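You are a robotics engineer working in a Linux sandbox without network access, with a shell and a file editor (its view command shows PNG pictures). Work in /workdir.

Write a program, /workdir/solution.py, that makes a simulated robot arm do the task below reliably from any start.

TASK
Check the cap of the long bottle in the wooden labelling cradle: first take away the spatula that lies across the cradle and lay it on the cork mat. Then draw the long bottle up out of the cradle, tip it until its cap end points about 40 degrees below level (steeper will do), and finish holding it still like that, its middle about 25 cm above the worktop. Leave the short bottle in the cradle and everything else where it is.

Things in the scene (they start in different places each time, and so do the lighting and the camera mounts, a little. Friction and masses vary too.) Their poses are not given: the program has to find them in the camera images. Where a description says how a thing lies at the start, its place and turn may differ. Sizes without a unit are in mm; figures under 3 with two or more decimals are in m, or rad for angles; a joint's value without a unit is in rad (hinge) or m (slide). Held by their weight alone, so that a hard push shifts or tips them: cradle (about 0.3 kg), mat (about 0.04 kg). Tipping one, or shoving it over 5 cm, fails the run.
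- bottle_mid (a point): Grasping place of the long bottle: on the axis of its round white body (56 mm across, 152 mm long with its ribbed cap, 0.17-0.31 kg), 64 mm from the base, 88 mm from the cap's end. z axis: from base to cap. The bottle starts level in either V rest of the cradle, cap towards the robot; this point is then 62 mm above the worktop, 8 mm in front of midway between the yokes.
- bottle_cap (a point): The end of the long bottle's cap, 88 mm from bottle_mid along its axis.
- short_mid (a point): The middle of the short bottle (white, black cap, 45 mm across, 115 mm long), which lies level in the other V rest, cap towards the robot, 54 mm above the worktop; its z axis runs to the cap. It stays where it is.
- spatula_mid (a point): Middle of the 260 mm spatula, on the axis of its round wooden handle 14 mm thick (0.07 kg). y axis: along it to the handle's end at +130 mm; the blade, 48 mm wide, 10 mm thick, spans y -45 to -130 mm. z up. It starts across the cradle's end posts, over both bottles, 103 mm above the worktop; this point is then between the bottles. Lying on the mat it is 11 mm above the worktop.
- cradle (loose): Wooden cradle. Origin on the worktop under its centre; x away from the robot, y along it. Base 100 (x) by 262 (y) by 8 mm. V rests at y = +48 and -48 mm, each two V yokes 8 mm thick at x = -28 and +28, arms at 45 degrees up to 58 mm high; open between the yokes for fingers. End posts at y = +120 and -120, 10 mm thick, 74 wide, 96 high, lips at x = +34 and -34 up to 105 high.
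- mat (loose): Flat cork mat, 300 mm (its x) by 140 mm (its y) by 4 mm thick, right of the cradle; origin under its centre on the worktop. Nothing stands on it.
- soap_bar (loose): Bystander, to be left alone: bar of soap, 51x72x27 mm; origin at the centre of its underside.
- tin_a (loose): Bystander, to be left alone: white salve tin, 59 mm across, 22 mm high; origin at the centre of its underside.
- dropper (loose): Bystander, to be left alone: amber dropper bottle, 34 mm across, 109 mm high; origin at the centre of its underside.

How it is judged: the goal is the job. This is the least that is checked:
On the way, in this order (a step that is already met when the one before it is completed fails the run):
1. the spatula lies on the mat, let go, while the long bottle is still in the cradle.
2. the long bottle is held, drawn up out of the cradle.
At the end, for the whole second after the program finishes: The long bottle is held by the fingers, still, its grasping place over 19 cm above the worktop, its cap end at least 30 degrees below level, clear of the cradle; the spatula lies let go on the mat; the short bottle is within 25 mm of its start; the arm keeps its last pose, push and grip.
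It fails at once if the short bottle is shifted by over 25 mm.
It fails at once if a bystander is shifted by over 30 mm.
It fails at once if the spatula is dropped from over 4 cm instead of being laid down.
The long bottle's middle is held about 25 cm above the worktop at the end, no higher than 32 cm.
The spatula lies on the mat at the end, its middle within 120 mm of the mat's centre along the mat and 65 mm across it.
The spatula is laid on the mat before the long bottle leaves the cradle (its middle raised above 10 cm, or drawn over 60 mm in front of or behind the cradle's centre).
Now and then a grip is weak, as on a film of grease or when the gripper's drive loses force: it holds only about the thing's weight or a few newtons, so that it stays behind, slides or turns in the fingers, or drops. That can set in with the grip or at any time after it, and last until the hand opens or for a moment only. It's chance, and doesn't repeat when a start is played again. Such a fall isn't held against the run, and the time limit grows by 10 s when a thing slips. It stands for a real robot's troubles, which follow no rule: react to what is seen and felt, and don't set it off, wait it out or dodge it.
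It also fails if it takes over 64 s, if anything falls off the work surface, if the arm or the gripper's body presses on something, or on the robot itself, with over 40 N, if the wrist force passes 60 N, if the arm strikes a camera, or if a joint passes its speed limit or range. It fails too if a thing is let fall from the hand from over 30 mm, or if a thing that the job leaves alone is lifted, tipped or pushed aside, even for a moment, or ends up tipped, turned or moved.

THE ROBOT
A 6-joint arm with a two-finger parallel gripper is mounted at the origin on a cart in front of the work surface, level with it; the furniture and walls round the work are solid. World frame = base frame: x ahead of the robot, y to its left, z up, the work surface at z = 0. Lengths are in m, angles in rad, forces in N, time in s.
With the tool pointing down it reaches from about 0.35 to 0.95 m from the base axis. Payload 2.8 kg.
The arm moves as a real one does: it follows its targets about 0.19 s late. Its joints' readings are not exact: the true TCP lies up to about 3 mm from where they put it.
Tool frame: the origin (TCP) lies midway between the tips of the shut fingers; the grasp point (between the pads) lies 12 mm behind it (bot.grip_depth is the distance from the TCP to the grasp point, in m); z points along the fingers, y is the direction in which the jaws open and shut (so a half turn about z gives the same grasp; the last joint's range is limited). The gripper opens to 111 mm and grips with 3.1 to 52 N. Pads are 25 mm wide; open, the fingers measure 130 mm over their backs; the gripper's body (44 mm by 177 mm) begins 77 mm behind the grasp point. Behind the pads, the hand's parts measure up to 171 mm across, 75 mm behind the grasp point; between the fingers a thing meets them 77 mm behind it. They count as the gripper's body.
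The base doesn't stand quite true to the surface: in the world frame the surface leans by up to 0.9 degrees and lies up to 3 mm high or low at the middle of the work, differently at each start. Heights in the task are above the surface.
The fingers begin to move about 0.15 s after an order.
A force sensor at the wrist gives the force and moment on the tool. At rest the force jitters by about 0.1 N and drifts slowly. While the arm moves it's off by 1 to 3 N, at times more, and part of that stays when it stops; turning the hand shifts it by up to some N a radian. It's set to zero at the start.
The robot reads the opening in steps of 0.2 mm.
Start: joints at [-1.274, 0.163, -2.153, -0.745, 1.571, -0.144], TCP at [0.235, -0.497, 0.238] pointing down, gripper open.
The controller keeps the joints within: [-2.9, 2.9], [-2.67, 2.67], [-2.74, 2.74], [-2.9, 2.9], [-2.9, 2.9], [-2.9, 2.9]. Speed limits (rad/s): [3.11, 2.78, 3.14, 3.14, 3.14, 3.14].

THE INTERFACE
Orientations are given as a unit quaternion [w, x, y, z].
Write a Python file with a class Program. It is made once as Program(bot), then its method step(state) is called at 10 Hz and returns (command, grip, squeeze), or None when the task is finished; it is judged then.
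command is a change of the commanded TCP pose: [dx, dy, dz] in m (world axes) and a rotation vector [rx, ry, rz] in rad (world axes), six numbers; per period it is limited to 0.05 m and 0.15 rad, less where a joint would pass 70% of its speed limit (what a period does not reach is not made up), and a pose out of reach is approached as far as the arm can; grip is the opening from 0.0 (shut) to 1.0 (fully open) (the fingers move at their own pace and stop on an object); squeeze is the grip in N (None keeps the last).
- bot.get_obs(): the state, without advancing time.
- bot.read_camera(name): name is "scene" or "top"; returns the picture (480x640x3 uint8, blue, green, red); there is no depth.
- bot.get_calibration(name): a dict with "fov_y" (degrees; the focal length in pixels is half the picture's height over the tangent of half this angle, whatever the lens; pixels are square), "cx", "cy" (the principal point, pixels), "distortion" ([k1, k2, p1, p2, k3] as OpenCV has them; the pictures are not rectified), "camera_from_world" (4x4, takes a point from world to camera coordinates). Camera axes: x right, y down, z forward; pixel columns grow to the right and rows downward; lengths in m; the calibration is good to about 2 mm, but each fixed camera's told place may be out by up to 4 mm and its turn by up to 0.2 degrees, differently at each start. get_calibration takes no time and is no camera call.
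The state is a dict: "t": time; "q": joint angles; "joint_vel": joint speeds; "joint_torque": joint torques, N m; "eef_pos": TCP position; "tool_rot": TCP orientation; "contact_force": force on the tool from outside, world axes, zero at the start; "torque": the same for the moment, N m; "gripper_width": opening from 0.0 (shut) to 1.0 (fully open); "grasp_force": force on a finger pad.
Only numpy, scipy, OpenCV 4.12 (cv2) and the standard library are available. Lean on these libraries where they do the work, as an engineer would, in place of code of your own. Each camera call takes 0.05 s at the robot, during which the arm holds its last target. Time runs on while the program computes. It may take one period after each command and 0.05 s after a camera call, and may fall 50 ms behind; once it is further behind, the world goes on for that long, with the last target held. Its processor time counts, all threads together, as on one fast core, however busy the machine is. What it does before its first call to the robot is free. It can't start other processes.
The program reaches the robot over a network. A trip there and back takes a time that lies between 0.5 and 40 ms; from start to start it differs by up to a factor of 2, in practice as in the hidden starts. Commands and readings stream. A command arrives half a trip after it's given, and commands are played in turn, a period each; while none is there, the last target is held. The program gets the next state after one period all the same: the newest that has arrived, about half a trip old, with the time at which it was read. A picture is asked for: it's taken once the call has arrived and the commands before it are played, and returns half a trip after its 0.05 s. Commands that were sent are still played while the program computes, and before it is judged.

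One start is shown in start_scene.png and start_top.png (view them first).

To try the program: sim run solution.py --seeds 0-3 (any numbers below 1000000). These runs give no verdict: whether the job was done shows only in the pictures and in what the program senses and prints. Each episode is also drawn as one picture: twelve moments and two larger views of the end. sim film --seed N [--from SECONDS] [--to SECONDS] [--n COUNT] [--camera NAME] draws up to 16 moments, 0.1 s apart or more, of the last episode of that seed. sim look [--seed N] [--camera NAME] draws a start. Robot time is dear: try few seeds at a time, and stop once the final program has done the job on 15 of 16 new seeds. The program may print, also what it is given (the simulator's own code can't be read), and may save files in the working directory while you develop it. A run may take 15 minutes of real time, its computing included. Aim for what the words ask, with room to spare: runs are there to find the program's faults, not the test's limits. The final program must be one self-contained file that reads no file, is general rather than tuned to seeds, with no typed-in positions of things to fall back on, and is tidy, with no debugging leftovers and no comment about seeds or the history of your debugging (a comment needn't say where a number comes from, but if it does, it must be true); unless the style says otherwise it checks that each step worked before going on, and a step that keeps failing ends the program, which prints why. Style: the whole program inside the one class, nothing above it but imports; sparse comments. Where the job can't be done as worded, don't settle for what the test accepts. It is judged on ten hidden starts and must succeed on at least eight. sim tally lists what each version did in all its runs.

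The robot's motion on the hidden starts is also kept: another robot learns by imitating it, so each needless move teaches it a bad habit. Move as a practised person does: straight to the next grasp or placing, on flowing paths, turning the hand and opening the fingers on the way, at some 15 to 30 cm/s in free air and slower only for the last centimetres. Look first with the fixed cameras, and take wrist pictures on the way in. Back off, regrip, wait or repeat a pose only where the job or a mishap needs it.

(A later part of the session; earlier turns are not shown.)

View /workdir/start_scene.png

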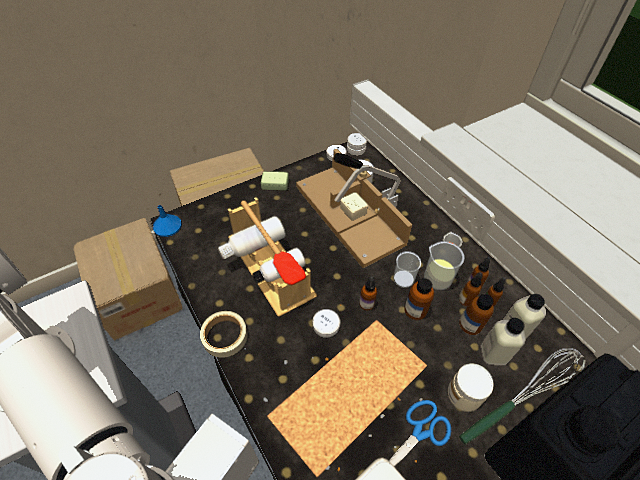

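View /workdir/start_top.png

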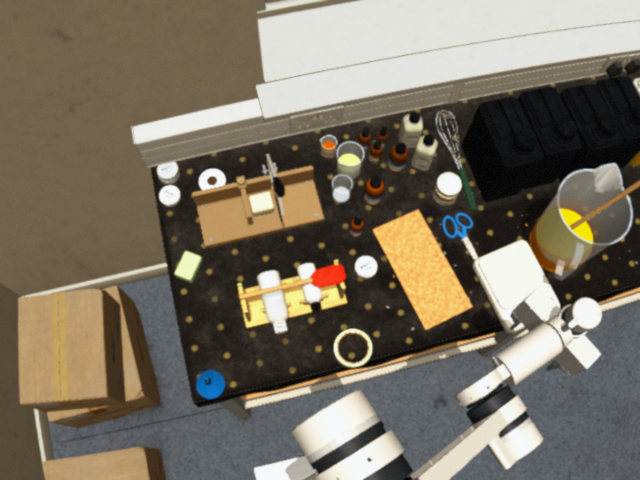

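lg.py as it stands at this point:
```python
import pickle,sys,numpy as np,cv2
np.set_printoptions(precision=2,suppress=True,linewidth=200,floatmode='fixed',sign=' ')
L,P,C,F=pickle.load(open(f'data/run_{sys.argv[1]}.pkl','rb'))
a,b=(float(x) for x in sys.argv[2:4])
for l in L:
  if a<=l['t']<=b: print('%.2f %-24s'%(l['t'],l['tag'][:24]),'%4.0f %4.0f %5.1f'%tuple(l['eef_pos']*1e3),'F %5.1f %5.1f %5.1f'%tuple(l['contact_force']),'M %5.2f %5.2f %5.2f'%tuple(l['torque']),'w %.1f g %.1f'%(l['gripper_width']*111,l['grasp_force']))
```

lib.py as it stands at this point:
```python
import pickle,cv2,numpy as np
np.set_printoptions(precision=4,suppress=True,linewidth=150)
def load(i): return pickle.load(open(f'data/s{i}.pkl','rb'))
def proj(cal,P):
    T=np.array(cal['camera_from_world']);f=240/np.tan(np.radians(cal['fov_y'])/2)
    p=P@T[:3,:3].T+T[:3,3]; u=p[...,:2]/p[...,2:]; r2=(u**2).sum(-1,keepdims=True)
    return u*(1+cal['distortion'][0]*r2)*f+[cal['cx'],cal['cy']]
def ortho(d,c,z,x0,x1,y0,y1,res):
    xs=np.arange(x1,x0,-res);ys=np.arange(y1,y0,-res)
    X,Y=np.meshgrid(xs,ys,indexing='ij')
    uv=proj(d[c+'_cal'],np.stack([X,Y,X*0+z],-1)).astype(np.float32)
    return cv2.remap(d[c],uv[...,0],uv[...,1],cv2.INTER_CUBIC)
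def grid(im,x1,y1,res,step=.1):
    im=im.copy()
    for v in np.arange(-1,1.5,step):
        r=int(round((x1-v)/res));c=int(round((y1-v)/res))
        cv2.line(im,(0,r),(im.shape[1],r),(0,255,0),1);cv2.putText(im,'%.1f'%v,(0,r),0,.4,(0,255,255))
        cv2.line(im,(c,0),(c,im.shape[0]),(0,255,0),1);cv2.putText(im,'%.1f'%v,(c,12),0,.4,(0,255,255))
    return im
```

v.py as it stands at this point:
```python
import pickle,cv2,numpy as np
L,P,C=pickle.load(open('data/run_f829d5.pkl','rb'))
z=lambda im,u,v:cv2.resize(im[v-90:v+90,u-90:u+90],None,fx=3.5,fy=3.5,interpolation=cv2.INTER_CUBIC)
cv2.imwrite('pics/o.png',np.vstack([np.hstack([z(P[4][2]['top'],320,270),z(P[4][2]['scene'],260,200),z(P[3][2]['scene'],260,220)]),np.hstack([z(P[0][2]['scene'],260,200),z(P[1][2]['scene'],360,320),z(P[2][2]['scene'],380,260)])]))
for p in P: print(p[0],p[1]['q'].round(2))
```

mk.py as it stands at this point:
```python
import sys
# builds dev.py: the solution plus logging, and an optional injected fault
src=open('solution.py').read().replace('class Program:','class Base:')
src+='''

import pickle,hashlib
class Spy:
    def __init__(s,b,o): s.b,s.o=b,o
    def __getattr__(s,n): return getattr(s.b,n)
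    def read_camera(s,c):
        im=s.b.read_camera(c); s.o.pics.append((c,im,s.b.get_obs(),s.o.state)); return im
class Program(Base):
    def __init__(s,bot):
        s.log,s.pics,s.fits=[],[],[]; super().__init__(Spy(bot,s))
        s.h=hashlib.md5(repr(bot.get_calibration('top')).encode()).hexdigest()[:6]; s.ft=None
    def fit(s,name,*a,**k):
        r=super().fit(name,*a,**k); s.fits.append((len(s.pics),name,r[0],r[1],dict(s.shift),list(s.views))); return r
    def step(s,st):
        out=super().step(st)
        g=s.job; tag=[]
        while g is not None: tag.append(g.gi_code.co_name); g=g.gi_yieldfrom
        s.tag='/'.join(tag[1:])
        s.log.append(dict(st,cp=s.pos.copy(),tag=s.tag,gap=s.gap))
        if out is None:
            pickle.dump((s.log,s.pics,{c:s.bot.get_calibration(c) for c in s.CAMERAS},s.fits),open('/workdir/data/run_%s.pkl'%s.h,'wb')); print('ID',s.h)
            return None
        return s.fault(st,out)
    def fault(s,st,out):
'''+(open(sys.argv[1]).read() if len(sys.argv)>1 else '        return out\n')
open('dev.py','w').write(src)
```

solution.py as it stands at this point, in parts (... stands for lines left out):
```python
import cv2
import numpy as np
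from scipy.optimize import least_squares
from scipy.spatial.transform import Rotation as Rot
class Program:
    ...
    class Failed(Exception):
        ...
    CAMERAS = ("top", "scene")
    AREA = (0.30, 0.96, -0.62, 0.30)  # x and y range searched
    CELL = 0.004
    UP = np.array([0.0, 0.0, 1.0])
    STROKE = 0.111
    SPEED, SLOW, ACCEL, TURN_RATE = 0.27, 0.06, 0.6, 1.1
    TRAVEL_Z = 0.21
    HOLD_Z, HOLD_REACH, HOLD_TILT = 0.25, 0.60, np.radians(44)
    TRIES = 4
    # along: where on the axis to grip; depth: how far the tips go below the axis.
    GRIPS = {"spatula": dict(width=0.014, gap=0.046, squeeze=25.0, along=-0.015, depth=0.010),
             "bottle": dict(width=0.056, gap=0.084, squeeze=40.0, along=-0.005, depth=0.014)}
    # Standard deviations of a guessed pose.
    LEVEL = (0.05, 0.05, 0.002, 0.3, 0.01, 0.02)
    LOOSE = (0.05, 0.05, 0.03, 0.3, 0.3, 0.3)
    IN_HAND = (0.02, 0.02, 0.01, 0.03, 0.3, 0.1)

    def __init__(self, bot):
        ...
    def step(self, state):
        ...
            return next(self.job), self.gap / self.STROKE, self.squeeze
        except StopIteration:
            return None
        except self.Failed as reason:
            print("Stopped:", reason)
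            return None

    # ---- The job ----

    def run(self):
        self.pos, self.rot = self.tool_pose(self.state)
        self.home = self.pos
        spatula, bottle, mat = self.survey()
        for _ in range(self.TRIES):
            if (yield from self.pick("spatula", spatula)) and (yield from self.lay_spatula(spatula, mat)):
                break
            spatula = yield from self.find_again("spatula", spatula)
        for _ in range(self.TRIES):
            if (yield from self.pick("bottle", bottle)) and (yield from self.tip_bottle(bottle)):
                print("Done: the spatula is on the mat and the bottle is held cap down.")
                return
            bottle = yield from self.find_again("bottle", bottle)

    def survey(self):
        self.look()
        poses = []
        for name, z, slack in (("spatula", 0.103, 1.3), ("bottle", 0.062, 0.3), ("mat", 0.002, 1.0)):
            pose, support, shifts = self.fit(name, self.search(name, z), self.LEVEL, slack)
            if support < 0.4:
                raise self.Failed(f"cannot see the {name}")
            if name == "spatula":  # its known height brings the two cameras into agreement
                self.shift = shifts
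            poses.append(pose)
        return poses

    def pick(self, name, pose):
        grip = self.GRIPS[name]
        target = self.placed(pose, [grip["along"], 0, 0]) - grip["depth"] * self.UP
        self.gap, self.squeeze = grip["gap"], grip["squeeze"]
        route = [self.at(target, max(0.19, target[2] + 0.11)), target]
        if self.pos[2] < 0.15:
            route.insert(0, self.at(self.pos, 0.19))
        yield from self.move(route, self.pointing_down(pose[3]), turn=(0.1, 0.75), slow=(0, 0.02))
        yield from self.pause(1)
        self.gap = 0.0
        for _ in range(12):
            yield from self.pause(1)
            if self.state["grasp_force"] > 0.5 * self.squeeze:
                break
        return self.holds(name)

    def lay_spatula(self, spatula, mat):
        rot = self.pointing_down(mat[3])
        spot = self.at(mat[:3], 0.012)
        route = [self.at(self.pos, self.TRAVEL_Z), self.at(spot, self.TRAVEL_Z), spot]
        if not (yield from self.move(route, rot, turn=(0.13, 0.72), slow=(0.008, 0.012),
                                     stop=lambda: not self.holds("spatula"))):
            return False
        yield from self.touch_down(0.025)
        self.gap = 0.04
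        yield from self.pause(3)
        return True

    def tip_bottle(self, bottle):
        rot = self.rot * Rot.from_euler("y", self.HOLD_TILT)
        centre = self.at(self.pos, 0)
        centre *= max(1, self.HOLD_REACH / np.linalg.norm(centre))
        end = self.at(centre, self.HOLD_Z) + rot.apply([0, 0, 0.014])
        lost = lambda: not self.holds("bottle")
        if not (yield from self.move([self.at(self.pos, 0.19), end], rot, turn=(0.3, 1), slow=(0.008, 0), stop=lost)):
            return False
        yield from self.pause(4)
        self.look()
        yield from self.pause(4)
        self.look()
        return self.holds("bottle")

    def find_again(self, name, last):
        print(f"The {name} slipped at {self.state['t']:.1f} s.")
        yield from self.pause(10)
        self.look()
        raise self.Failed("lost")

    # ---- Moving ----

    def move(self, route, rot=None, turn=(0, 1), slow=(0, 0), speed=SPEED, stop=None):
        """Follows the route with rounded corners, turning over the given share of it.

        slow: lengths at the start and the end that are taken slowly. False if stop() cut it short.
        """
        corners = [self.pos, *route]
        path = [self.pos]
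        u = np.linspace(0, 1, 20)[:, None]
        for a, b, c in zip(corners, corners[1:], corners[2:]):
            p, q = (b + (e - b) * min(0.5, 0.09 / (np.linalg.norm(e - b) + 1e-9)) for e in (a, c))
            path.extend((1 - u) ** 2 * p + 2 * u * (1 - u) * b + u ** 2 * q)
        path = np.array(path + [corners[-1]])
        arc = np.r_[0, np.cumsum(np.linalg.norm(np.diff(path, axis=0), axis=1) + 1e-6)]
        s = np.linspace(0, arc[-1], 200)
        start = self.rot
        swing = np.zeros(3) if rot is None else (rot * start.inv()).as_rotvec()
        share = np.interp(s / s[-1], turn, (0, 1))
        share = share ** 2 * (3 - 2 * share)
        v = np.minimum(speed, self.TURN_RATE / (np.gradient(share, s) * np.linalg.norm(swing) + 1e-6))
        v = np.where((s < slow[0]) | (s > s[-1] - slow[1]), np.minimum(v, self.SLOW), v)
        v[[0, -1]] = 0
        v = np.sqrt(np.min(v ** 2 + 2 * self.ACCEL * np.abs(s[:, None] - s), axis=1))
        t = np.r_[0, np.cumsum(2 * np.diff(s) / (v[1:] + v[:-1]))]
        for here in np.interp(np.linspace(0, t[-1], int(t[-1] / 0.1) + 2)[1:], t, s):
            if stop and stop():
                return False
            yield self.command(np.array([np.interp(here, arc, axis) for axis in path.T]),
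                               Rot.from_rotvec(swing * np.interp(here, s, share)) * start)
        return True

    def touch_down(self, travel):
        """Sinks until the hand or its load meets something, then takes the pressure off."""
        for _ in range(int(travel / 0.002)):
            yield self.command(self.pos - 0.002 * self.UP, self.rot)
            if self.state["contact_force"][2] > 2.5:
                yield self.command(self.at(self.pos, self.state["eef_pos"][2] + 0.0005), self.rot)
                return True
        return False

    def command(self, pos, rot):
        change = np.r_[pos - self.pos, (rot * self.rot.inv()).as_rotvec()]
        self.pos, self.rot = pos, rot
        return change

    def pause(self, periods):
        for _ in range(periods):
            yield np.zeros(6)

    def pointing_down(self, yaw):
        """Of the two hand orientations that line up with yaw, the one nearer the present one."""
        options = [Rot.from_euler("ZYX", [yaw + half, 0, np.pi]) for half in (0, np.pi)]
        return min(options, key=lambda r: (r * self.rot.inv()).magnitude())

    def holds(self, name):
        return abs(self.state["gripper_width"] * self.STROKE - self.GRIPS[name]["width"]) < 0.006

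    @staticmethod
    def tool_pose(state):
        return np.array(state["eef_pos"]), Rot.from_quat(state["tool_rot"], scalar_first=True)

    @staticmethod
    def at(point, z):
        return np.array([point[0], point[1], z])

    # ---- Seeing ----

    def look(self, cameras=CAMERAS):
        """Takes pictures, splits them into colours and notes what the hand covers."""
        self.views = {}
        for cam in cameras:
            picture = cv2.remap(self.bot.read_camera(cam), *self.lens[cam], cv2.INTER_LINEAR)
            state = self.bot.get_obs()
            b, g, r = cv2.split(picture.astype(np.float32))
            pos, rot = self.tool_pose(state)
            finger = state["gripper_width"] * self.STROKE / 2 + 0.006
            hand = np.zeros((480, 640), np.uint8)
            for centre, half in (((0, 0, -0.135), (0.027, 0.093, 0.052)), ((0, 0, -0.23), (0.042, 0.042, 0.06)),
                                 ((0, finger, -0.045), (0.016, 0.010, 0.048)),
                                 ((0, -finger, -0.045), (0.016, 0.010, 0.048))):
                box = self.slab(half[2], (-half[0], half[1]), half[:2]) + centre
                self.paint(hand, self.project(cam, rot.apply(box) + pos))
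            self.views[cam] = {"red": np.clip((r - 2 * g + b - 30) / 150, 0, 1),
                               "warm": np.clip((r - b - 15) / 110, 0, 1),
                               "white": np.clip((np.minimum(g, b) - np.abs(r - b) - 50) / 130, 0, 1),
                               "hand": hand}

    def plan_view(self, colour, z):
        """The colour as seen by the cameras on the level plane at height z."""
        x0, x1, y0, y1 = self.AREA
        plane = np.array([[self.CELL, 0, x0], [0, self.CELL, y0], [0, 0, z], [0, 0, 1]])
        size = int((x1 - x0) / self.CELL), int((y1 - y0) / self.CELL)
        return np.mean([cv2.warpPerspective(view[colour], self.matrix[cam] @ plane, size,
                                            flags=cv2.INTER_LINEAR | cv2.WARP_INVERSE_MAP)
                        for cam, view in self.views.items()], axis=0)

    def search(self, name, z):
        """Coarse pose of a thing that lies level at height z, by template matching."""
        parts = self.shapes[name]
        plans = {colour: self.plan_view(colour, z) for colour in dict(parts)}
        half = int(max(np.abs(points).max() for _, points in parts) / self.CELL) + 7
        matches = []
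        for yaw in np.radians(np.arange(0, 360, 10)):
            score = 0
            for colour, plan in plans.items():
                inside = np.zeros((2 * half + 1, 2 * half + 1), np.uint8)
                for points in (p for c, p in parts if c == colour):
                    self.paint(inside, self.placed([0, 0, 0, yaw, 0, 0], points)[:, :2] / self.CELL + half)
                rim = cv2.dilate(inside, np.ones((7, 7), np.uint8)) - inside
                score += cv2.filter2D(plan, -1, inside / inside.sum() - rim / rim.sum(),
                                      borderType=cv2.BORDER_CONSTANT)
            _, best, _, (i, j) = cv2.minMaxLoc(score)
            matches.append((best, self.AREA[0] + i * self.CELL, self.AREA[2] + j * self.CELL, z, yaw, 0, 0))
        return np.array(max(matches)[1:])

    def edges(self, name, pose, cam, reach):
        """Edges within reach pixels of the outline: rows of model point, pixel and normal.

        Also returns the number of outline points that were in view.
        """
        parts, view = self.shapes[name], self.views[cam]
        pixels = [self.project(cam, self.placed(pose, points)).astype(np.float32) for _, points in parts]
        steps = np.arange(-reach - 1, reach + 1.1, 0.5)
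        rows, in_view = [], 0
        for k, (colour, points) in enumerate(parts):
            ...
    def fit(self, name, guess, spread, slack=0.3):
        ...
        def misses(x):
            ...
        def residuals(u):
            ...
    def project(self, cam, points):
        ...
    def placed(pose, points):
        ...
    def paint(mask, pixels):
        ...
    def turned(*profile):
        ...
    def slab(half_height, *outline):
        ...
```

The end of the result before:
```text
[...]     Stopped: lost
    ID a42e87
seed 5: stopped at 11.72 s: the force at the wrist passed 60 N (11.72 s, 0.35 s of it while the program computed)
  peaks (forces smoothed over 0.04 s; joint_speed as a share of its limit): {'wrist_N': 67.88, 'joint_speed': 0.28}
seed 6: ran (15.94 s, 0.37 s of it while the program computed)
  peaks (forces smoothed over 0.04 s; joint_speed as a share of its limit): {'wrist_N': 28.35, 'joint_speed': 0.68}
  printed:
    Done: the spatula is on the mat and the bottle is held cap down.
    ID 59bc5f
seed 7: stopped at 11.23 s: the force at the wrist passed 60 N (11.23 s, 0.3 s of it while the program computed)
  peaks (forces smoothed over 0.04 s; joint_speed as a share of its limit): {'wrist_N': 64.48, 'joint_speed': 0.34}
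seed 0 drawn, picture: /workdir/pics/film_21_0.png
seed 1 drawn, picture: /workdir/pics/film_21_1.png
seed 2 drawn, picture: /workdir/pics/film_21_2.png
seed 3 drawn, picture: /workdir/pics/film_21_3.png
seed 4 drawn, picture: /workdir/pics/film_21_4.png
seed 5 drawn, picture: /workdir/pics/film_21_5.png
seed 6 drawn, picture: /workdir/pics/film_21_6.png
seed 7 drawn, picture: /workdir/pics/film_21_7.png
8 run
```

```bash
cd /workdir; python3 lg.py fdcd7e 7.4 12.2; echo;  python3 lg.py 9e06d1 10.8 12.6; echo; python3 lg.py a42e87 10.8 12.4;echo; python3 lg.py 2d49ef 10.8 12.8; sim film --seed 7 --from 10.2 --to 11.3 --n 6
```

View /workdir/pics/film_21_5.png

```text
7.48 lay_spatula/touch_down    570 -301  11.2 F   0.5  -0.3  -0.9 M -0.02 -0.03  0.03 w 13.0 g 24.9
7.58 lay_spatula/touch_down    571 -301   9.3 F   0.9  -0.4  -0.9 M -0.02 -0.04  0.00 w 13.0 g 24.9
7.68 lay_spatula/touch_down    571 -301   7.1 F  -0.3  -0.5  -0.5 M -0.01 -0.03  0.00 w 13.0 g 24.9
7.78 lay_spatula/touch_down    571 -301   4.9 F   0.7   0.1  -1.1 M -0.01 -0.02  0.00 w 13.0 g 24.9
7.88 lay_spatula/touch_down    572 -302   4.2 F  -4.2   2.6  17.9 M  0.71  0.95  0.00 w 13.0 g 33.7
7.98 lay_spatula/pause         573 -303   4.0 F  -7.7   4.1  28.6 M  1.14  1.54 -0.00 w 13.0 g 39.4
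8.08 lay_spatula/pause         573 -303   4.0 F  -7.1   4.4  28.4 M  1.11  1.53  0.00 w 13.0 g 39.3
8.18 lay_spatula/pause         573 -303   4.1 F   0.7  -5.7  14.3 M -0.92 -0.10  0.00 w 13.9 g 7.1
8.28 pick/move                 573 -304   4.3 F   0.5  -3.4   7.9 M -0.47 -0.06 -0.00 w 23.4 g 4.0
8.38 pick/move                 573 -304   4.4 F   0.5  -3.9  10.3 M -0.47 -0.09 -0.01 w 35.2 g 5.0
8.48 pick/move                 573 -303   4.6 F   0.4  -1.8   2.3 M -0.18 -0.05  0.01 w 40.2 g 1.0
8.58 pick/move                 572 -303   7.0 F   0.2  -0.4  -1.7 M -0.01 -0.00  0.01 w 50.4 g 0.0
8.68 pick/move                 572 -303  16.7 F   0.4  -1.5  -1.7 M -0.02 -0.00  0.02 w 62.3 g 0.0
8.78 pick/move                 572 -303  32.6 F   2.6  -0.3  -0.7 M -0.03 -0.00  0.02 w 74.7 g 0.0
8.88 pick/move                 573 -303  53.3 F  -0.2  -0.6  -1.4 M -0.01 -0.01  0.02 w 82.7 g 0.0
8.98 pick/move                 573 -303  77.4 F  -0.2  -1.5   1.3 M -0.03 -0.00  0.01 w 83.8 g 0.0
9.08 pick/move                 571 -302 102.6 F  -1.5  -2.1   1.0 M -0.04 -0.02 -0.00 w 84.0 g 0.0
9.18 pick/move                 569 -300 127.6 F   0.2  -2.0  -0.2 M -0.07  0.01  0.01 w 84.0 g 0.0
9.28 pick/move                 569 -293 153.1 F   0.4  -1.9  -0.5 M -0.08  0.02 -0.01 w 84.0 g 0.0
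9.38 pick/move                 570 -277 174.5 F   0.1  -2.1   1.8 M -0.06 -0.02  0.00 w 84.0 g 0.0
9.48 pick/move                 568 -255 186.9 F  -0.7  -1.2   1.8 M -0.02 -0.03  0.02 w 84.0 g 0.0
9.58 pick/move                 567 -230 192.4 F   1.3  -1.0   0.6 M -0.03 -0.00  0.01 w 84.0 g 0.0
9.68 pick/move                 564 -203 192.6 F   1.4  -1.4   1.0 M -0.02  0.00  0.00 w 84.0 g 0.0
9.78 pick/move                 561 -176 191.3 F   0.1  -0.4  -0.2 M -0.04 -0.01  0.00 w 84.0 g 0.0
9.88 pick/move                 560 -149 191.3 F  -0.7  -1.4  -0.4 M -0.04  0.01  0.01 w 84.0 g 0.0
9.98 pick/move                 559 -123 191.4 F  -2.0   1.2  -1.3 M  0.00 -0.03  0.01 w 84.0 g 0.0
10.08 pick/move                 556 -100 191.2 F   0.9   0.8  -0.1 M  0.01 -0.02 -0.01 w 84.0 g 0.0
10.18 pick/move                 551  -82 191.1 F  -0.1   0.8  -0.2 M -0.01 -0.01 -0.01 w 84.0 g 0.0
10.28 pick/move                 546  -68 190.6 F  -0.7  -1.5  -0.2 M -0.03 -0.00  0.01 w 84.0 g 0.0
10.38 pick/move                 541  -54 188.5 F  -0.0  -0.8  -0.4 M -0.03  0.01 -0.00 w 84.0 g 0.0
10.48 pick/move                 537  -41 184.0 F   1.0  -0.8   1.0 M -0.01  0.03  0.00 w 84.0 g 0.0
10.58 pick/move                 535  -31 173.2 F  -0.1  -0.8   2.1 M -0.02  0.02  0.00 w 84.0 g 0.0
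10.68 pick/move                 534  -24 152.6 F   1.3  -1.0   3.1 M -0.03 -0.00  0.02 w 84.0 g 0.0
10.78 pick/move                 532  -21 127.4 F  -1.9  -2.3   0.0 M -0.03  0.00  0.01 w 84.0 g 0.0
10.88 pick/move                 530  -20 104.3 F   0.2  -1.3   0.3 M -0.04  0.02  0.01 w 84.0 g 0.0
10.98 pick/move                 529  -20  86.7 F   0.6  -1.2  -0.6 M -0.06 -0.02 -0.00 w 84.0 g 0.0
11.08 pick/move                 530  -20  76.2 F   0.1  -2.1   2.9 M -0.08 -0.03 -0.01 w 84.0 g 1.6
11.18 pick/move                 531  -20  69.2 F  -0.6  -1.7   1.3 M -0.23  0.01 -0.00 w 84.0 g 1.0
11.28 pick/pause                530  -20  62.1 F  -0.8  -3.0   2.7 M -0.49 -0.02 -0.01 w 84.0 g 1.4
11.38 pick/pause                530  -20  56.0 F  -9.9  -6.0  34.5 M  0.83  2.25  0.43 w 84.0 g 16.1
11.48 find_again/pause          531  -19  54.9 F -12.1  -4.5  50.0 M  1.89  2.88  0.62 w 84.0 g 22.6
11.58 find_again/pause          532  -19  54.8 F -11.6   1.1  45.7 M  2.60  2.64  0.42 w 83.1 g 23.9
11.68 find_again/pause          532  -16  54.9 F  -2.3   9.1  41.0 M  4.04  0.81 -0.01 w 73.8 g 21.9
11.78 find_again/pause          532  -17  54.4 F  -0.0   3.1  20.2 M  1.72  0.23 -0.11 w 61.7 g 29.5
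11.88 find_again/pause          531  -17  53.7 F   0.1  -1.0   8.8 M  0.37 -0.16 -0.19 w 49.7 g 38.3
11.98 find_again/pause          531  -17  53.4 F  -0.5   2.7  18.1 M  1.55  0.18 -0.20 w 48.6 g 55.6
12.08 find_again/pause          531  -17  53.4 F  -0.9   3.0  18.0 M  1.62  0.23 -0.17 w 48.6 g 55.6
12.18 find_again/pause          531  -17  53.4 F  -0.9   3.2  18.0 M  1.63  0.22 -0.18 w 48.6 g 55.6

10.89 pick/move                 494  -52 127.7 F  -1.2   0.0   2.4 M -0.01  0.02 -0.00 w 84.0 g 0.0
10.99 pick/move                 492  -51 104.0 F   0.5  -0.2  -0.3 M -0.03  0.02  0.00 w 84.0 g 0.0
11.09 pick/move                 491  -50  85.8 F  -1.4   0.1   0.1 M -0.03  0.02 -0.01 w 84.0 g 0.0
11.19 pick/move                 491  -50  74.0 F  -0.6  -0.4   0.7 M -0.02  0.02  0.01 w 84.0 g 0.0
11.29 pick/move                 491  -50  66.8 F  -0.8   0.4   0.4 M -0.04  0.01  0.01 w 84.0 g 0.0
11.39 pick/pause                492  -50  60.8 F  -0.7  -1.2  -0.0 M -0.04  0.01  0.01 w 84.0 g 0.0
11.49 pick/pause                491  -50  54.1 F  -0.4  -0.6  -0.6 M -0.05  0.03  0.00 w 84.0 g 0.0
11.59 pick/pause                490  -49  49.3 F   0.2   0.1  -0.8 M -0.03  0.03  0.00 w 84.0 g 0.0
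11.69 pick/pause                490  -49  48.0 F  -0.2  -0.4  -0.1 M -0.02  0.00 -0.01 w 83.6 g 0.0
11.79 pick/pause                490  -49  48.3 F   0.1  -0.1   0.4 M -0.06  0.01 -0.01 w 74.5 g 0.0
11.89 pick/pause                490  -49  48.3 F  -0.5  -0.5   2.9 M  0.07  0.07 -0.20 w 62.8 g 6.6
11.99 pick/pause                490  -49  48.4 F   1.5   2.3   3.0 M  0.54 -0.40 -0.11 w 50.4 g 4.4
12.09 find_again/pause          490  -49  48.3 F  -0.4   0.3   5.4 M  0.24  0.09 -0.04 w 49.3 g 37.0
12.19 find_again/pause          490  -49  48.2 F  -1.5  -0.2   8.6 M  0.19  0.27 -0.04 w 49.3 g 37.0
12.29 find_again/pause          490  -49  48.2 F  -1.4  -0.4   8.2 M  0.17  0.28 -0.04 w 49.3 g 37.0
12.39 find_again/pause          490  -49  48.2 F  -1.5  -0.5   8.5 M  0.17  0.28 -0.05 w 49.3 g 37.0
12.49 find_again/pause          490  -49  48.2 F  -1.3  -0.6   8.5 M  0.17  0.29 -0.04 w 49.3 g 37.0
12.59 find_again/pause          490  -49  48.2 F  -1.5  -0.6   8.5 M  0.17  0.26 -0.03 w 49.3 g 37.0

10.89 pick/move                 518  -53 104.1 F  -0.7   0.5  -0.3 M -0.00 -0.01 -0.00 w 84.0 g 0.0
10.99 pick/move                 518  -52  86.6 F   1.0   2.2  -0.9 M -0.03 -0.02  0.01 w 84.0 g 0.0
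11.09 pick/move                 517  -52  75.2 F   0.6   0.6   0.3 M -0.02  0.01  0.00 w 84.0 g 0.0
11.19 pick/move                 518  -52  68.1 F   0.3  -0.1  -0.2 M -0.03  0.01  0.01 w 84.0 g 0.0
11.29 pick/pause                518  -52  61.7 F   0.2   0.6  -0.1 M -0.03 -0.00  0.01 w 84.0 g 0.0
11.39 pick/pause                517  -52  55.1 F  -0.4   1.0  -0.6 M -0.02 -0.01  0.01 w 84.0 g 0.0
11.49 pick/pause                516  -51  50.3 F   1.1   0.7  -0.8 M -0.02  0.01  0.00 w 84.0 g 0.0
11.59 pick/pause                516  -51  48.9 F   0.2   0.6  -0.1 M -0.01 -0.01  0.01 w 83.8 g 0.0
11.69 pick/pause                516  -51  49.1 F   1.5   4.3  -2.0 M  0.66 -0.19  0.00 w 75.6 g 12.1
11.79 pick/pause                517  -51  49.3 F  -0.0  -1.6   2.1 M -0.30  0.07  0.03 w 63.7 g 9.9
11.89 pick/pause                517  -51  49.5 F   0.4  -1.7   4.3 M -0.21 -0.07 -0.17 w 51.5 g 16.0
11.99 find_again/pause          517  -51  49.6 F   0.7   2.7   5.7 M  0.59 -0.08 -0.06 w 48.6 g 37.1
12.09 find_again/pause          517  -51  49.7 F   0.6   2.9   5.8 M  0.58 -0.06 -0.05 w 48.6 g 37.1
12.19 find_again/pause          517  -51  49.7 F   0.5   2.8   5.6 M  0.60 -0.06 -0.04 w 48.6 g 37.1
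12.29 find_again/pause          517  -51  49.7 F   0.8   2.7   5.4 M  0.60 -0.06 -0.07 w 48.6 g 37.1
12.39 find_again/pause          517  -51  49.7 F   0.7   2.7   5.7 M  0.58 -0.07 -0.04 w 48.6 g 37.1

10.82 pick/move                 524  -38 191.9 F  -1.5   2.7   0.9 M -0.02 -0.01  0.01 w 84.0 g 0.0
10.93 pick/move                 525  -12 192.0 F   1.1   0.5   0.5 M -0.01  0.01  0.01 w 84.0 g 0.0
11.03 pick/move                 527   14 193.0 F  -2.0  -0.6   1.3 M  0.00 -0.00 -0.00 w 84.0 g 0.0
11.12 pick/move                 529   39 188.0 F   0.2   1.2   0.4 M  0.03  0.02  0.01 w 84.0 g 0.0
11.22 pick/move                 530   59 173.9 F   0.1   2.8   1.2 M  0.05  0.01 -0.02 w 84.0 g 0.0
11.32 pick/move                 531   72 152.3 F  -0.4   3.5   0.4 M  0.04  0.00  0.02 w 84.0 g 0.0
11.43 pick/move                 531   78 127.1 F   0.4   0.8  -1.9 M  0.02  0.00 -0.00 w 84.0 g 0.0
11.53 pick/move                 530   79 104.1 F   0.4  -1.1  -1.4 M  0.01 -0.00  0.02 w 84.0 g 0.0
11.62 pick/move                 529   80  86.4 F  -0.3  -0.2  -0.5 M -0.00  0.00  0.02 w 84.0 g 0.0
11.72 pick/move                 529   80  74.6 F  -0.3  -0.7   0.1 M  0.02 -0.00  0.02 w 84.0 g 0.0
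11.82 pick/move                 529   80  67.4 F   0.5   0.7   0.5 M -0.02 -0.01  0.00 w 84.0 g 0.0
11.93 pick/pause                528   82  60.6 F   0.7   0.5   1.0 M  0.01 -0.00  0.03 w 84.0 g 0.0
12.03 pick/pause                527   83  54.0 F   1.4  -0.1  -0.0 M  0.01  0.01  0.01 w 84.0 g 0.0
12.12 pick/pause                526   84  49.5 F   0.8   0.6  -0.7 M  0.01 -0.00  0.02 w 84.0 g 0.0
12.22 pick/pause                526   85  48.3 F   0.2   0.7   0.4 M  0.00 -0.01  0.01 w 83.6 g 0.0
12.32 pick/pause                526   85  48.5 F   0.5   0.5   0.1 M -0.02 -0.02 -0.00 w 74.5 g 0.0
12.43 pick/pause                526   85  48.7 F   0.5  -1.9   0.6 M -0.41 -0.12 -0.01 w 62.6 g 1.0
12.53 tip_bottle/move           526   85  48.7 F   0.3   1.2   0.2 M  0.13  0.00 -0.03 w 55.0 g 40.0
12.62 tip_bottle/move           526   85  48.5 F  -2.3   0.8   7.6 M  0.04  0.51 -0.09 w 55.0 g 40.0
12.72 tip_bottle/move           526   85  48.5 F  -2.3   0.8   7.8 M  0.05  0.51 -0.08 w 55.0 g 40.0
picture: /workdir/pics/part_0_7.png
```

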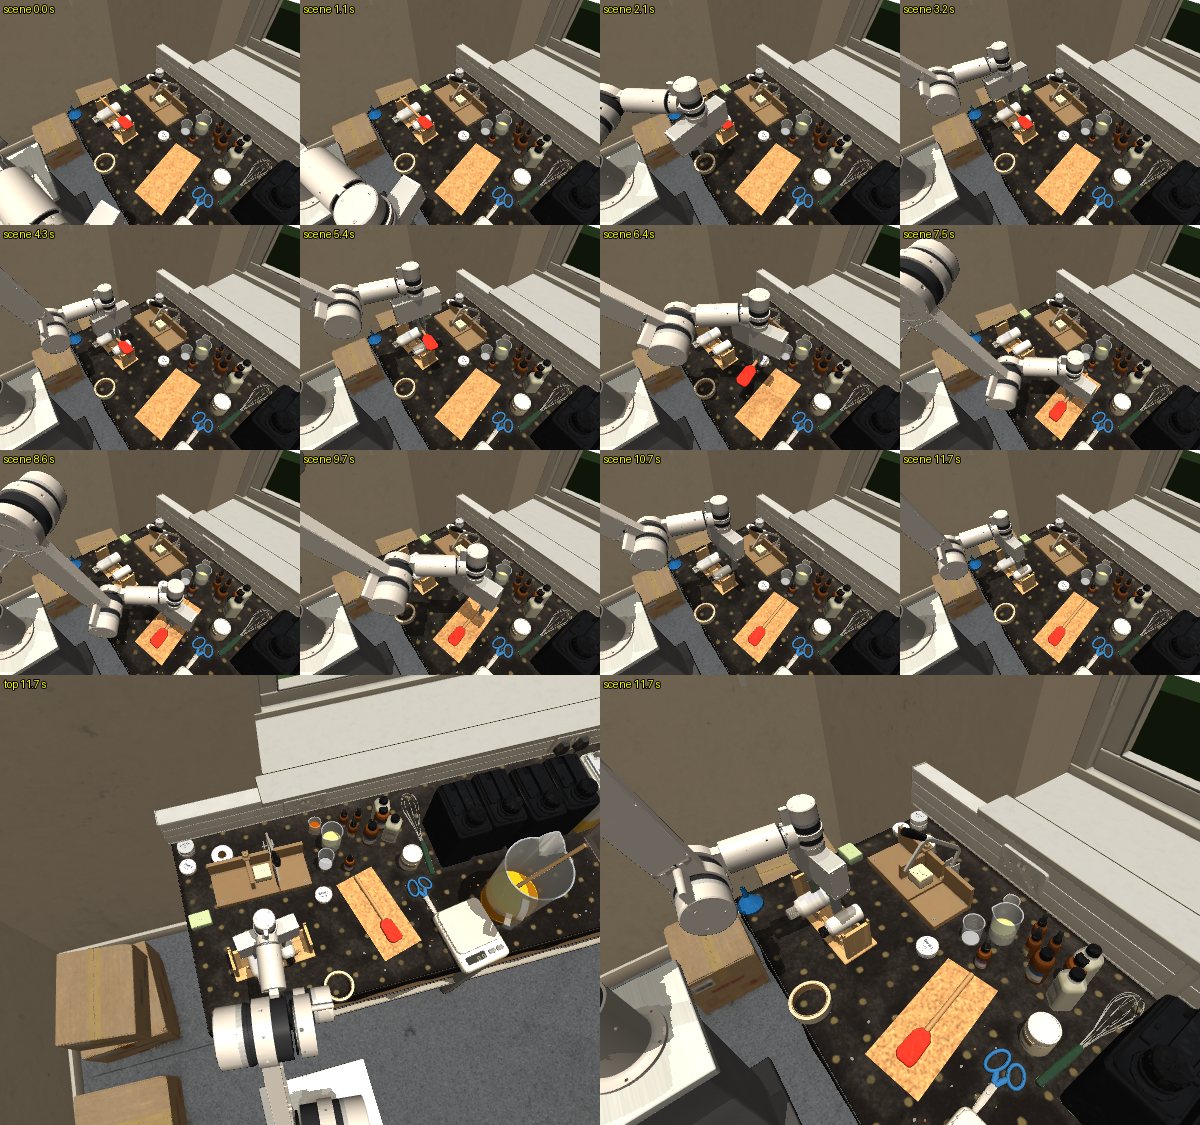

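```bash
cd /workdir; cat > v.py <<'E'
from lib import *
import solution
class B:
    def __init__(s,d): s.d=d
    def get_calibration(s,c): return s.d[c+'_cal']
    def read_camera(s,c): return s.d[c]
    def get_obs(s): return s.d['st']
for i in range(8):
    p=solution.Program(B(load(i)));r=p.survey()
    print(i,r[1],p.search('bottle',.062),p.fit('bottle',r[1],p.LEVEL)[1])
for h in('fdcd7e','9e06d1'):
    L,P,C,F=pickle.load(open(f'data/run_{h}.pkl','rb'))
    for f in F: print(f[1:4])
    print([ (l['t'],l['tag'],l['cp'],l['eef_pos'],l['q']) for l in L if l['tag']=='pick/pause'][-1])
    print(np.array([np.r_[l['t'],l['q'],l['eef_pos']-l['cp']] for l in L if 8.5<l['t']<11.2]))
E
python3 v.py
```

```text
0 [ 0.542   0.0559  0.0628  3.064  -0.0012  0.0011] [0.544  0.052  0.062  2.9671 0.     0.    ] 0.8941176470588236
1 [ 0.5205  0.084   0.0611  3.408  -0.002  -0.    ] [0.52   0.084  0.062  3.4907 0.     0.    ] 0.7544910179640718
2 [0.5182 0.0446 0.0611 2.9543 0.0035 0.0046] [0.52   0.048  0.062  2.9671 0.     0.    ] 0.8809523809523809
3 [ 0.5141 -0.0595  0.0603  3.409   0.0015 -0.0021] [ 0.512  -0.056   0.062   3.4907  0.      0.    ] 0.7530120481927711
4 [ 0.5433  0.0409  0.062   2.9624 -0.0018  0.0032] [0.544  0.04   0.062  2.9671 0.     0.    ] 0.8802395209580839
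5 [ 0.5147  0.0742  0.0623  3.2176 -0.0013  0.0034] [0.516  0.08   0.062  3.3161 0.     0.    ] 0.8083832335329342
6 [ 0.513   0.0086  0.0626  3.3295 -0.0024 -0.0009] [0.512  0.008  0.062  3.3161 0.     0.    ] 0.8132530120481928
7 [ 0.5303 -0.0016  0.0612  3.142  -0.0005  0.001 ] [0.532  0.     0.062  3.1416 0.     0.    ] 0.7976190476190477
('spatula', array([0.548 , 0.0025, 0.103 , 1.455 , 0.0038, 0.0044]), np.float64(0.7743589743589744))
('bottle', array([ 0.5419,  0.0559,  0.0629,  3.0637, -0.0011,  0.0011]), np.float64(0.8988095238095238))
('mat', array([ 0.5707, -0.3009,  0.0019,  3.29  ,  0.0017,  0.0039]), np.float64(0.9090909090909091))
(11.3833, 'pick/pause', array([0.5469, 0.0555, 0.0489]), array([ 0.5295, -0.0195,  0.056 ]), array([-0.2077,  0.6328, -2.348 , -1.4132,  1.6181,  2.8989]))
[[ 8.5833 -0.6087  0.8515 -1.9704 -1.2517  1.5691  2.385   0.0014 -0.0019 -0.0441]
 [ 8.6833 -0.6087  0.8271 -1.9741 -1.2297  1.5691  2.3851  0.0013 -0.0018 -0.0601]
 [ 8.7833 -0.6088  0.7884 -1.9793 -1.1971  1.5692  2.385   0.0013 -0.0019 -0.0707]
 [ 8.8833 -0.6088  0.7395 -1.9816 -1.1519  1.5691  2.385   0.0021 -0.0052 -0.0763]
 [ 8.9833 -0.6087  0.6827 -1.9818 -1.0956  1.5691  2.3874  0.0027 -0.0146 -0.0769]
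 [ 9.0833 -0.6088  0.6223 -1.9818 -1.0337  1.5691  2.3944  0.0024 -0.0312 -0.0713]
 [ 9.1833 -0.6083  0.5621 -1.9819 -0.9721  1.5691  2.4098  0.0014 -0.0528 -0.0577]
 [ 9.2833 -0.5986  0.5035 -1.9819 -0.9184  1.5691  2.4363  0.0033 -0.0715 -0.0366]
 [ 9.3833 -0.5776  0.4502 -1.9911 -0.881   1.5691  2.4747  0.006  -0.0826 -0.0155]
 [ 9.4833 -0.5482  0.407  -2.0137 -0.8615  1.5691  2.5227  0.0066 -0.0868 -0.0031]
 [ 9.5833 -0.5139  0.3757 -2.0418 -0.8577  1.5691  2.5773  0.0069 -0.088   0.0024]
 [ 9.6833 -0.4767  0.3532 -2.0713 -0.8577  1.5692  2.6359  0.006  -0.0877  0.0026]
 [ 9.7833 -0.4375  0.3351 -2.0995 -0.8606  1.5691  2.6967  0.0049 -0.0871  0.0013]
 [ 9.8833 -0.3967  0.3191 -2.1248 -0.8697  1.5691  2.7587  0.0052 -0.0871  0.0013]
 [ 9.9833 -0.3547  0.3047 -2.1469 -0.8775  1.5695  2.8201  0.0055 -0.0872  0.0014]
 [10.0833 -0.3189  0.2915 -2.1679 -0.8849  1.5729  2.8638  0.0045 -0.0904  0.0029]
 [10.1833 -0.2945  0.2779 -2.19   -0.8939  1.5797  2.8855  0.0017 -0.0988  0.0093]
 [10.2833 -0.2751  0.2649 -2.2131 -0.9054  1.5882  2.8941 -0.0023 -0.1061  0.0232]
 [10.3833 -0.2565  0.2579 -2.2365 -0.9244  1.5968  2.8973 -0.0062 -0.1057  0.0437]
 [10.4833 -0.2382  0.2605 -2.2618 -0.9595  1.6046  2.8984 -0.0097 -0.0964  0.0652]
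 [10.5833 -0.2233  0.2852 -2.2877 -1.0181  1.6109  2.8988 -0.0117 -0.0863  0.0766]
 [10.6833 -0.2136  0.3389 -2.3116 -1.0957  1.6148  2.899  -0.0134 -0.0798  0.0724]
 [10.7833 -0.2095  0.409  -2.3293 -1.1778  1.6166  2.899  -0.0151 -0.0768  0.0577]
 [10.8833 -0.2081  0.4767 -2.3399 -1.2501  1.6173  2.899  -0.0165 -0.0756  0.0408]
 [10.9833 -0.2078  0.5303 -2.3452 -1.3057  1.6176  2.899  -0.0175 -0.0752  0.0292]
 [11.0833 -0.2077  0.5667 -2.347  -1.3465  1.6176  2.899  -0.0169 -0.0752  0.0244]
 [11.1833 -0.2078  0.5913 -2.3469 -1.373   1.6175  2.899  -0.0163 -0.0754  0.0203]]
('spatula', array([ 0.5154, -0.0086,  0.1025,  1.3878,  0.0051,  0.0028]), np.float64(0.826530612244898))
('bottle', array([0.5181, 0.0445, 0.0611, 2.9539, 0.0036, 0.0047]), np.float64(0.8869047619047619))
('mat', array([ 0.5267, -0.3086,  0.0014,  0.0216, -0.0015, -0.015 ]), np.float64(0.9))
(11.9917, 'pick/pause', array([0.523 , 0.0436, 0.0471]), array([ 0.4901, -0.0491,  0.0484]), array([-0.291 ,  0.6431, -2.455 , -1.5256,  1.6332,  2.8995]))
[[ 8.5917 -0.6607  0.846  -2.0769 -1.3585  1.5691  2.4599  0.0019 -0.0026 -0.0262]
 [ 8.6917 -0.6607  0.8374 -2.077  -1.3441  1.5691  2.4599  0.0013 -0.002  -0.0446]
 [ 8.7917 -0.6607  0.8126 -2.0806 -1.3215  1.5691  2.4599  0.0011 -0.002  -0.0612]
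 [ 8.8917 -0.6607  0.772  -2.0864 -1.2878  1.5698  2.4599  0.0014 -0.0019 -0.0723]
 [ 8.9917 -0.6607  0.7201 -2.0897 -1.24    1.5698  2.4598  0.0019 -0.0045 -0.0787]
 [ 9.0917 -0.6607  0.6585 -2.0904 -1.1799  1.5698  2.4618  0.0022 -0.0131 -0.0798]
 [ 9.1917 -0.6607  0.5924 -2.0904 -1.1127  1.5698  2.4676  0.0013 -0.0287 -0.0749]
 [ 9.2917 -0.6606  0.5264 -2.0904 -1.0443  1.5698  2.481  -0.0012 -0.0497 -0.0627]
 [ 9.3917 -0.6527  0.4626 -2.0904 -0.982   1.5698  2.5051 -0.0017 -0.0691 -0.0431]
 [ 9.4917 -0.6327  0.4041 -2.0926 -0.9349  1.5698  2.5414  0.0014 -0.0828 -0.02  ]
 [ 9.5917 -0.6031  0.3561 -2.1095 -0.9069  1.5698  2.5882  0.0023 -0.0885 -0.0052]
 [ 9.6917 -0.5675  0.3214 -2.1344 -0.897   1.5698  2.6425  0.0026 -0.0902  0.0017]
 [ 9.7917 -0.5283  0.2975 -2.1614 -0.8966  1.5698  2.7013  0.0024 -0.0903  0.0033]
 [ 9.8917 -0.4868  0.2792 -2.1874 -0.8965  1.5698  2.7628  0.0013 -0.0896  0.002 ]
 [ 9.9917 -0.4438  0.2635 -2.2108 -0.9001  1.57    2.8253  0.0007 -0.0893  0.0011]
 [10.0917 -0.4081  0.2486 -2.2334 -0.9075  1.5741  2.8681 -0.0007 -0.0929  0.0011]
 [10.1917 -0.3866  0.2323 -2.2582 -0.9166  1.5814  2.8874 -0.0051 -0.1032  0.0028]
 [10.2917 -0.3704  0.2154 -2.2836 -0.9256  1.5907  2.8948 -0.0106 -0.1151  0.0098]
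 [10.3917 -0.3549  0.2001 -2.3078 -0.9358  1.6002  2.8975 -0.0159 -0.1238  0.0245]
 [10.4917 -0.3383  0.1919 -2.3323 -0.9547  1.6095  2.8985 -0.0205 -0.1237  0.0455]
 [10.5917 -0.3213  0.1949 -2.3593 -0.9919  1.6177  2.8988 -0.024  -0.1148  0.067 ]
 [10.6917 -0.3069  0.2224 -2.3877 -1.0562  1.6244  2.8989 -0.0258 -0.1051  0.0785]
 [10.7917 -0.2975  0.2827 -2.4142 -1.1434  1.6285  2.899  -0.0274 -0.0988  0.0745]
 [10.8917 -0.2932  0.3626 -2.4338 -1.2373  1.6305  2.899  -0.0289 -0.0957  0.0597]
 [10.9917 -0.2919  0.4413 -2.4459 -1.3211  1.6312  2.899  -0.0305 -0.0943  0.0423]
 [11.0917 -0.2915  0.5044 -2.4519 -1.3861  1.6315  2.899  -0.0317 -0.0937  0.0301]
 [11.1917 -0.2915  0.5478 -2.4543 -1.4313  1.6316  2.899  -0.0321 -0.0935  0.024 ]]
```

```bash
cd /workdir; cat > ed.py <<'E'
s=open('solution.py').read()
a=s.index('    # ---- The job ----'); b=s.index('    # ---- Seeing ----')
s=s[:a]+'''    # ---- The job ----

    def run(self):
        self.pos, self.rot = self.tool_pose(self.state)
        self.aim = np.array([self.rot.as_euler("ZYX")[0], 0.0])
        self.trail = [self.pos]
        spatula, bottle, mat = self.survey()
        for attempt in range(self.TRIES):
            if attempt:
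                spatula = yield from self.find_again("spatula", spatula)
            if (yield from self.pick("spatula", spatula)) and (yield from self.lay_spatula(spatula, mat)):
                break
        for attempt in range(self.TRIES):
            if attempt:
                bottle = yield from self.find_again("bottle", bottle)
            if (yield from self.pick("bottle", bottle)) and (yield from self.tip_bottle(bottle)):
                print("Done: the spatula is on the mat and the bottle is held cap down.")
                return

    def survey(self):
        self.look()
        poses = []
        for name, z, slack in (("spatula", 0.103, 1.3), ("bottle", 0.062, 0.3), ("mat", 0.002, 1.0)):
            pose, support, shifts = self.fit(name, self.search(name, z), self.LEVEL, slack)
            if support < 0.4:
                raise self.Failed(f"cannot see the {name}")
            if name == "spatula":  # its known height brings the two cameras into agreement
                self.shift = shifts
            poses.append(pose)
        return poses

    def pick(self, name, pose):
        grip = self.GRIPS[name]
        target = self.placed(pose, [grip["along"], 0, 0]) - grip["depth"] * self.UP
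        self.gap, self.squeeze = grip["gap"], grip["squeeze"]
        route = [self.at(target, max(0.19, target[2] + 0.11)), target]
        if self.pos[2] < 0.15:
            route.insert(0, self.at(self.pos, 0.19))
        yaw = self.line_up(pose[3], target, grip["bias"])
        if not (yield from self.move(route, (yaw, 0), turn=(0.1, 0.75), slow=(0, 0.02))):
            return False
        yield from self.pause(1)
        self.gap = 0.0
        for _ in range(12):
            yield from self.pause(1)
            if self.state["grasp_force"] > 0.8 * self.squeeze:
                break
        return self.holds(name)

    def lay_spatula(self, spatula, mat):
        held = self.in_hand(spatula)
        spot = self.at(mat[:3], 0.011)
        route = [self.at(self.pos, self.TRAVEL_Z), self.at(spot, self.TRAVEL_Z), spot]
        seen = []

        def stop():
            if not seen and np.linalg.norm((self.pos - spot)[:2]) < 0.03:
                seen.append(self.see_in_hand("spatula", held))
            return not self.holds("spatula")

        if not (yield from self.move(route, (self.line_up(mat[3], spot), 0), turn=(0.13, 0.72),
                                     slow=(0.008, 0.012), stop=stop)):
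            return False
        yield from self.touch_down(0.02)
        self.gap = 0.04
        yield from self.pause(3)
        return True

    def tip_bottle(self, bottle):
        held = self.in_hand(bottle)
        aim = self.aim[0], self.HOLD_TILT
        centre = self.at(self.pos, 0)
        centre *= max(1, self.HOLD_REACH / np.linalg.norm(centre))
        end = self.at(centre, self.HOLD_Z) - self.turn_of(aim).apply(held[:3])
        lost = lambda: not self.holds("bottle")
        if not (yield from self.move([self.at(self.pos, 0.19), end], aim, turn=(0.25, 1), slow=(0.008, 0),
                                     rate=0.7, stop=lost)):
            return False
        yield from self.pause(4)
        self.see_in_hand("bottle", held)
        yield from self.pause(4)
        self.see_in_hand("bottle", held)
        return self.holds("bottle")

    def in_hand(self, pose, hand=None):
        """A pose in tool coordinates."""
        pos, rot = hand or self.tool_pose(self.state)
        return np.r_[rot.inv().apply(pose[:3] - pos), (rot.inv() * Rot.from_euler("ZYX", pose[3:])).as_euler("ZYX")]

    @staticmethod
    def in_world(held, hand):
        pos, rot = hand
        return np.r_[rot.apply(held[:3]) + pos, (rot * Rot.from_euler("ZYX", held[3:])).as_euler("ZYX")]

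    def see_in_hand(self, name, held):
        self.look(self.CAMERAS if name == "bottle" else ("top",))
        hand = self.tool_pose(self.bot.get_obs())
        pose, support, _ = self.fit(name, self.in_world(held, hand), self.IN_HAND)
        print(name, (self.in_hand(pose, hand) - held).round(3), round(support, 2))

    def find_again(self, name, last):
        print(f"The {name} slipped at {self.state['t']:.1f} s.")
        yield from self.pause(10)
        self.look()
        raise self.Failed("lost")

    # ---- Moving ----

    def move(self, route, aim=None, turn=(0, 1), slow=(0, 0), speed=SPEED, rate=TURN_RATE, stop=None):
        """Follows the route with rounded corners, turning to aim (yaw, tilt) over the given share of it.

        slow: lengths at the start and the end that are taken slowly.
        Returns False if the hand met something, strayed, or stop() cut the move short.
        """
        corners = [self.pos, *route]
        path = [self.pos]
        u = np.linspace(0, 1, 20)[:, None]
        for a, b, c in zip(corners, corners[1:], corners[2:]):
            p, q = (b + (e - b) * min(0.5, 0.09 / (np.linalg.norm(e - b) + 1e-9)) for e in (a, c))
            path.extend((1 - u) ** 2 * p + 2 * u * (1 - u) * b + u ** 2 * q)
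        path = np.array(path + [corners[-1]])
        arc = np.r_[0, np.cumsum(np.linalg.norm(np.diff(path, axis=0), axis=1) + 1e-6)]
        s = np.linspace(0, arc[-1], 200)
        start = self.aim
        swing = np.zeros(2) if aim is None else aim - start
        share = np.interp(s / s[-1], turn, (0, 1))
        share = share ** 2 * (3 - 2 * share)
        v = np.minimum(speed, rate / (np.gradient(share, s) * np.linalg.norm(swing) + 1e-6))
        v = np.where((s < slow[0]) | (s > s[-1] - slow[1]), np.minimum(v, self.SLOW), v)
        v[[0, -1]] = 0
        v = np.sqrt(np.min(v ** 2 + 2 * self.ACCEL * np.abs(s[:, None] - s), axis=1))
        t = np.r_[0, np.cumsum(2 * np.diff(s) / (v[1:] + v[:-1]))]
        for n, here in enumerate(np.interp(np.linspace(0, t[-1], int(t[-1] / 0.1) + 2)[1:], t, s)):
            if n > 4 and self.hindered():
                yield from self.back_off()
                return False
            if stop and stop():
                return False
            yield self.command(np.array([np.interp(here, arc, axis) for axis in path.T]),
                               start + swing * np.interp(here, s, share))
        return True

    def hindered(self):
        astray = np.linalg.norm(np.array(self.trail[-7:]) - self.state["eef_pos"], axis=1).min() > 0.03
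        return astray or np.linalg.norm(self.state["contact_force"]) > 14

    def back_off(self):
        """Returns to a target that was reached freely, and takes up the pose where the arm comes to rest."""
        yield self.command(self.trail[-5], self.aim)
        yield from self.pause(5)
        self.pos, self.rot = self.tool_pose(self.state)
        self.trail = [self.pos]

    def touch_down(self, travel):
        """Sinks until the hand or its load meets something, then takes the pressure off."""
        for _ in range(int(travel / 0.0013)):
            yield self.command(self.pos - 0.0013 * self.UP, self.aim)
            if self.state["contact_force"][2] > 2.0:
                yield self.command(self.at(self.pos, self.state["eef_pos"][2] + 0.001), self.aim)
                return True
        return False

    def command(self, pos, aim):
        rot = self.turn_of(aim)
        change = np.r_[pos - self.pos, (rot * self.rot.inv()).as_rotvec()]
        self.pos, self.aim, self.rot = pos, aim, rot
        self.trail.append(pos)
        return change

    def pause(self, periods):
        for _ in range(periods):
            yield self.command(self.pos, self.aim)

    @staticmethod
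    def line_up(yaw, point, bias=0.0):
        """Yaw or its opposite, whichever keeps the last joint nearer its middle (plus bias) at the point."""
        middle = np.arctan2(point[1], point[0]) + bias
        return middle + (yaw - middle + np.pi / 2) % np.pi - np.pi / 2

    @staticmethod
    def turn_of(aim):
        """Tool orientation: pointing down, turned by yaw, then tilted about the jaws' axis."""
        return Rot.from_euler("ZXY", [aim[0], np.pi, aim[1]])

    def holds(self, name):
        return abs(self.state["gripper_width"] * self.STROKE - self.GRIPS[name]["width"]) < 0.006

    @staticmethod
    def tool_pose(state):
        return np.array(state["eef_pos"]), Rot.from_quat(state["tool_rot"], scalar_first=True)

    @staticmethod
    def at(point, z):
        return np.array([point[0], point[1], z])

'''+s[b:]
s=s.replace('along=-0.015, depth=0.010)','along=-0.015, depth=0.010, bias=-0.8)').replace('along=-0.005, depth=0.014)','along=-0.005, depth=0.014, bias=0.0)')
open('solution.py','w').write(s)
E
python3 ed.py; python3 mk.py; sim run dev.py --seeds 0,5,7
```

```text
seed 0: ran (16.77 s, 0.32 s of it while the program computed)
  peaks (forces smoothed over 0.04 s; joint_speed as a share of its limit): {'wrist_N': 15.88, 'joint_speed': 0.42}
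  printed:
    spatula [ 2.200e-02 -2.000e-03 -2.000e-03  6.278e+00  1.910e-01 -5.000e-03] 0.33
    bottle [-0.003 -0.006  0.001  0.007 -0.029  0.028] 0.84
    bottle [-0.003 -0.005  0.003  0.003 -0.039  0.015] 0.87
    Done: the spatula is on the mat and the bottle is held cap down.
    ID fdcd7e
seed 5: ran (17.6 s, 0.33 s of it while the program computed)
  peaks (forces smoothed over 0.04 s; joint_speed as a share of its limit): {'wrist_N': 16.17, 'joint_speed': 0.43}
  printed:
    spatula [ 7.000e-03 -1.000e-02  0.000e+00  3.000e-03  1.800e-02  6.264e+00] 0.36
    bottle [-4.000e-03 -4.000e-03  1.000e-03 -6.271e+00 -4.000e-02  1.350e-01] 0.77
    bottle [-3.000e-03 -4.000e-03  0.000e+00 -6.272e+00 -4.100e-02  1.320e-01] 0.8
    Done: the spatula is on the mat and the bottle is held cap down.
    ID ae07a6
seed 7: ran (17.17 s, 0.36 s of it while the program computed)
  peaks (forces smoothed over 0.04 s; joint_speed as a share of its limit): {'wrist_N': 15.05, 'joint_speed': 0.43}
  printed:
    spatula [ 1.200e-02 -6.000e-03 -3.000e-03  6.251e+00  5.000e-02 -8.000e-03] 0.28
    bottle [-4.000e-03 -5.000e-03  2.000e-03  6.282e+00 -2.300e-02  6.273e+00] 0.74
    bottle [-0.004 -0.005  0.002  0.    -0.025  0.001] 0.71
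    Done: the spatula is on the mat and the bottle is held cap down.
    ID 47e0da
seed 0 drawn, picture: /workdir/pics/film_24_0.png
seed 5 drawn, picture: /workdir/pics/film_24_5.png
seed 7 drawn, picture: /workdir/pics/film_24_7.png
3 run
```

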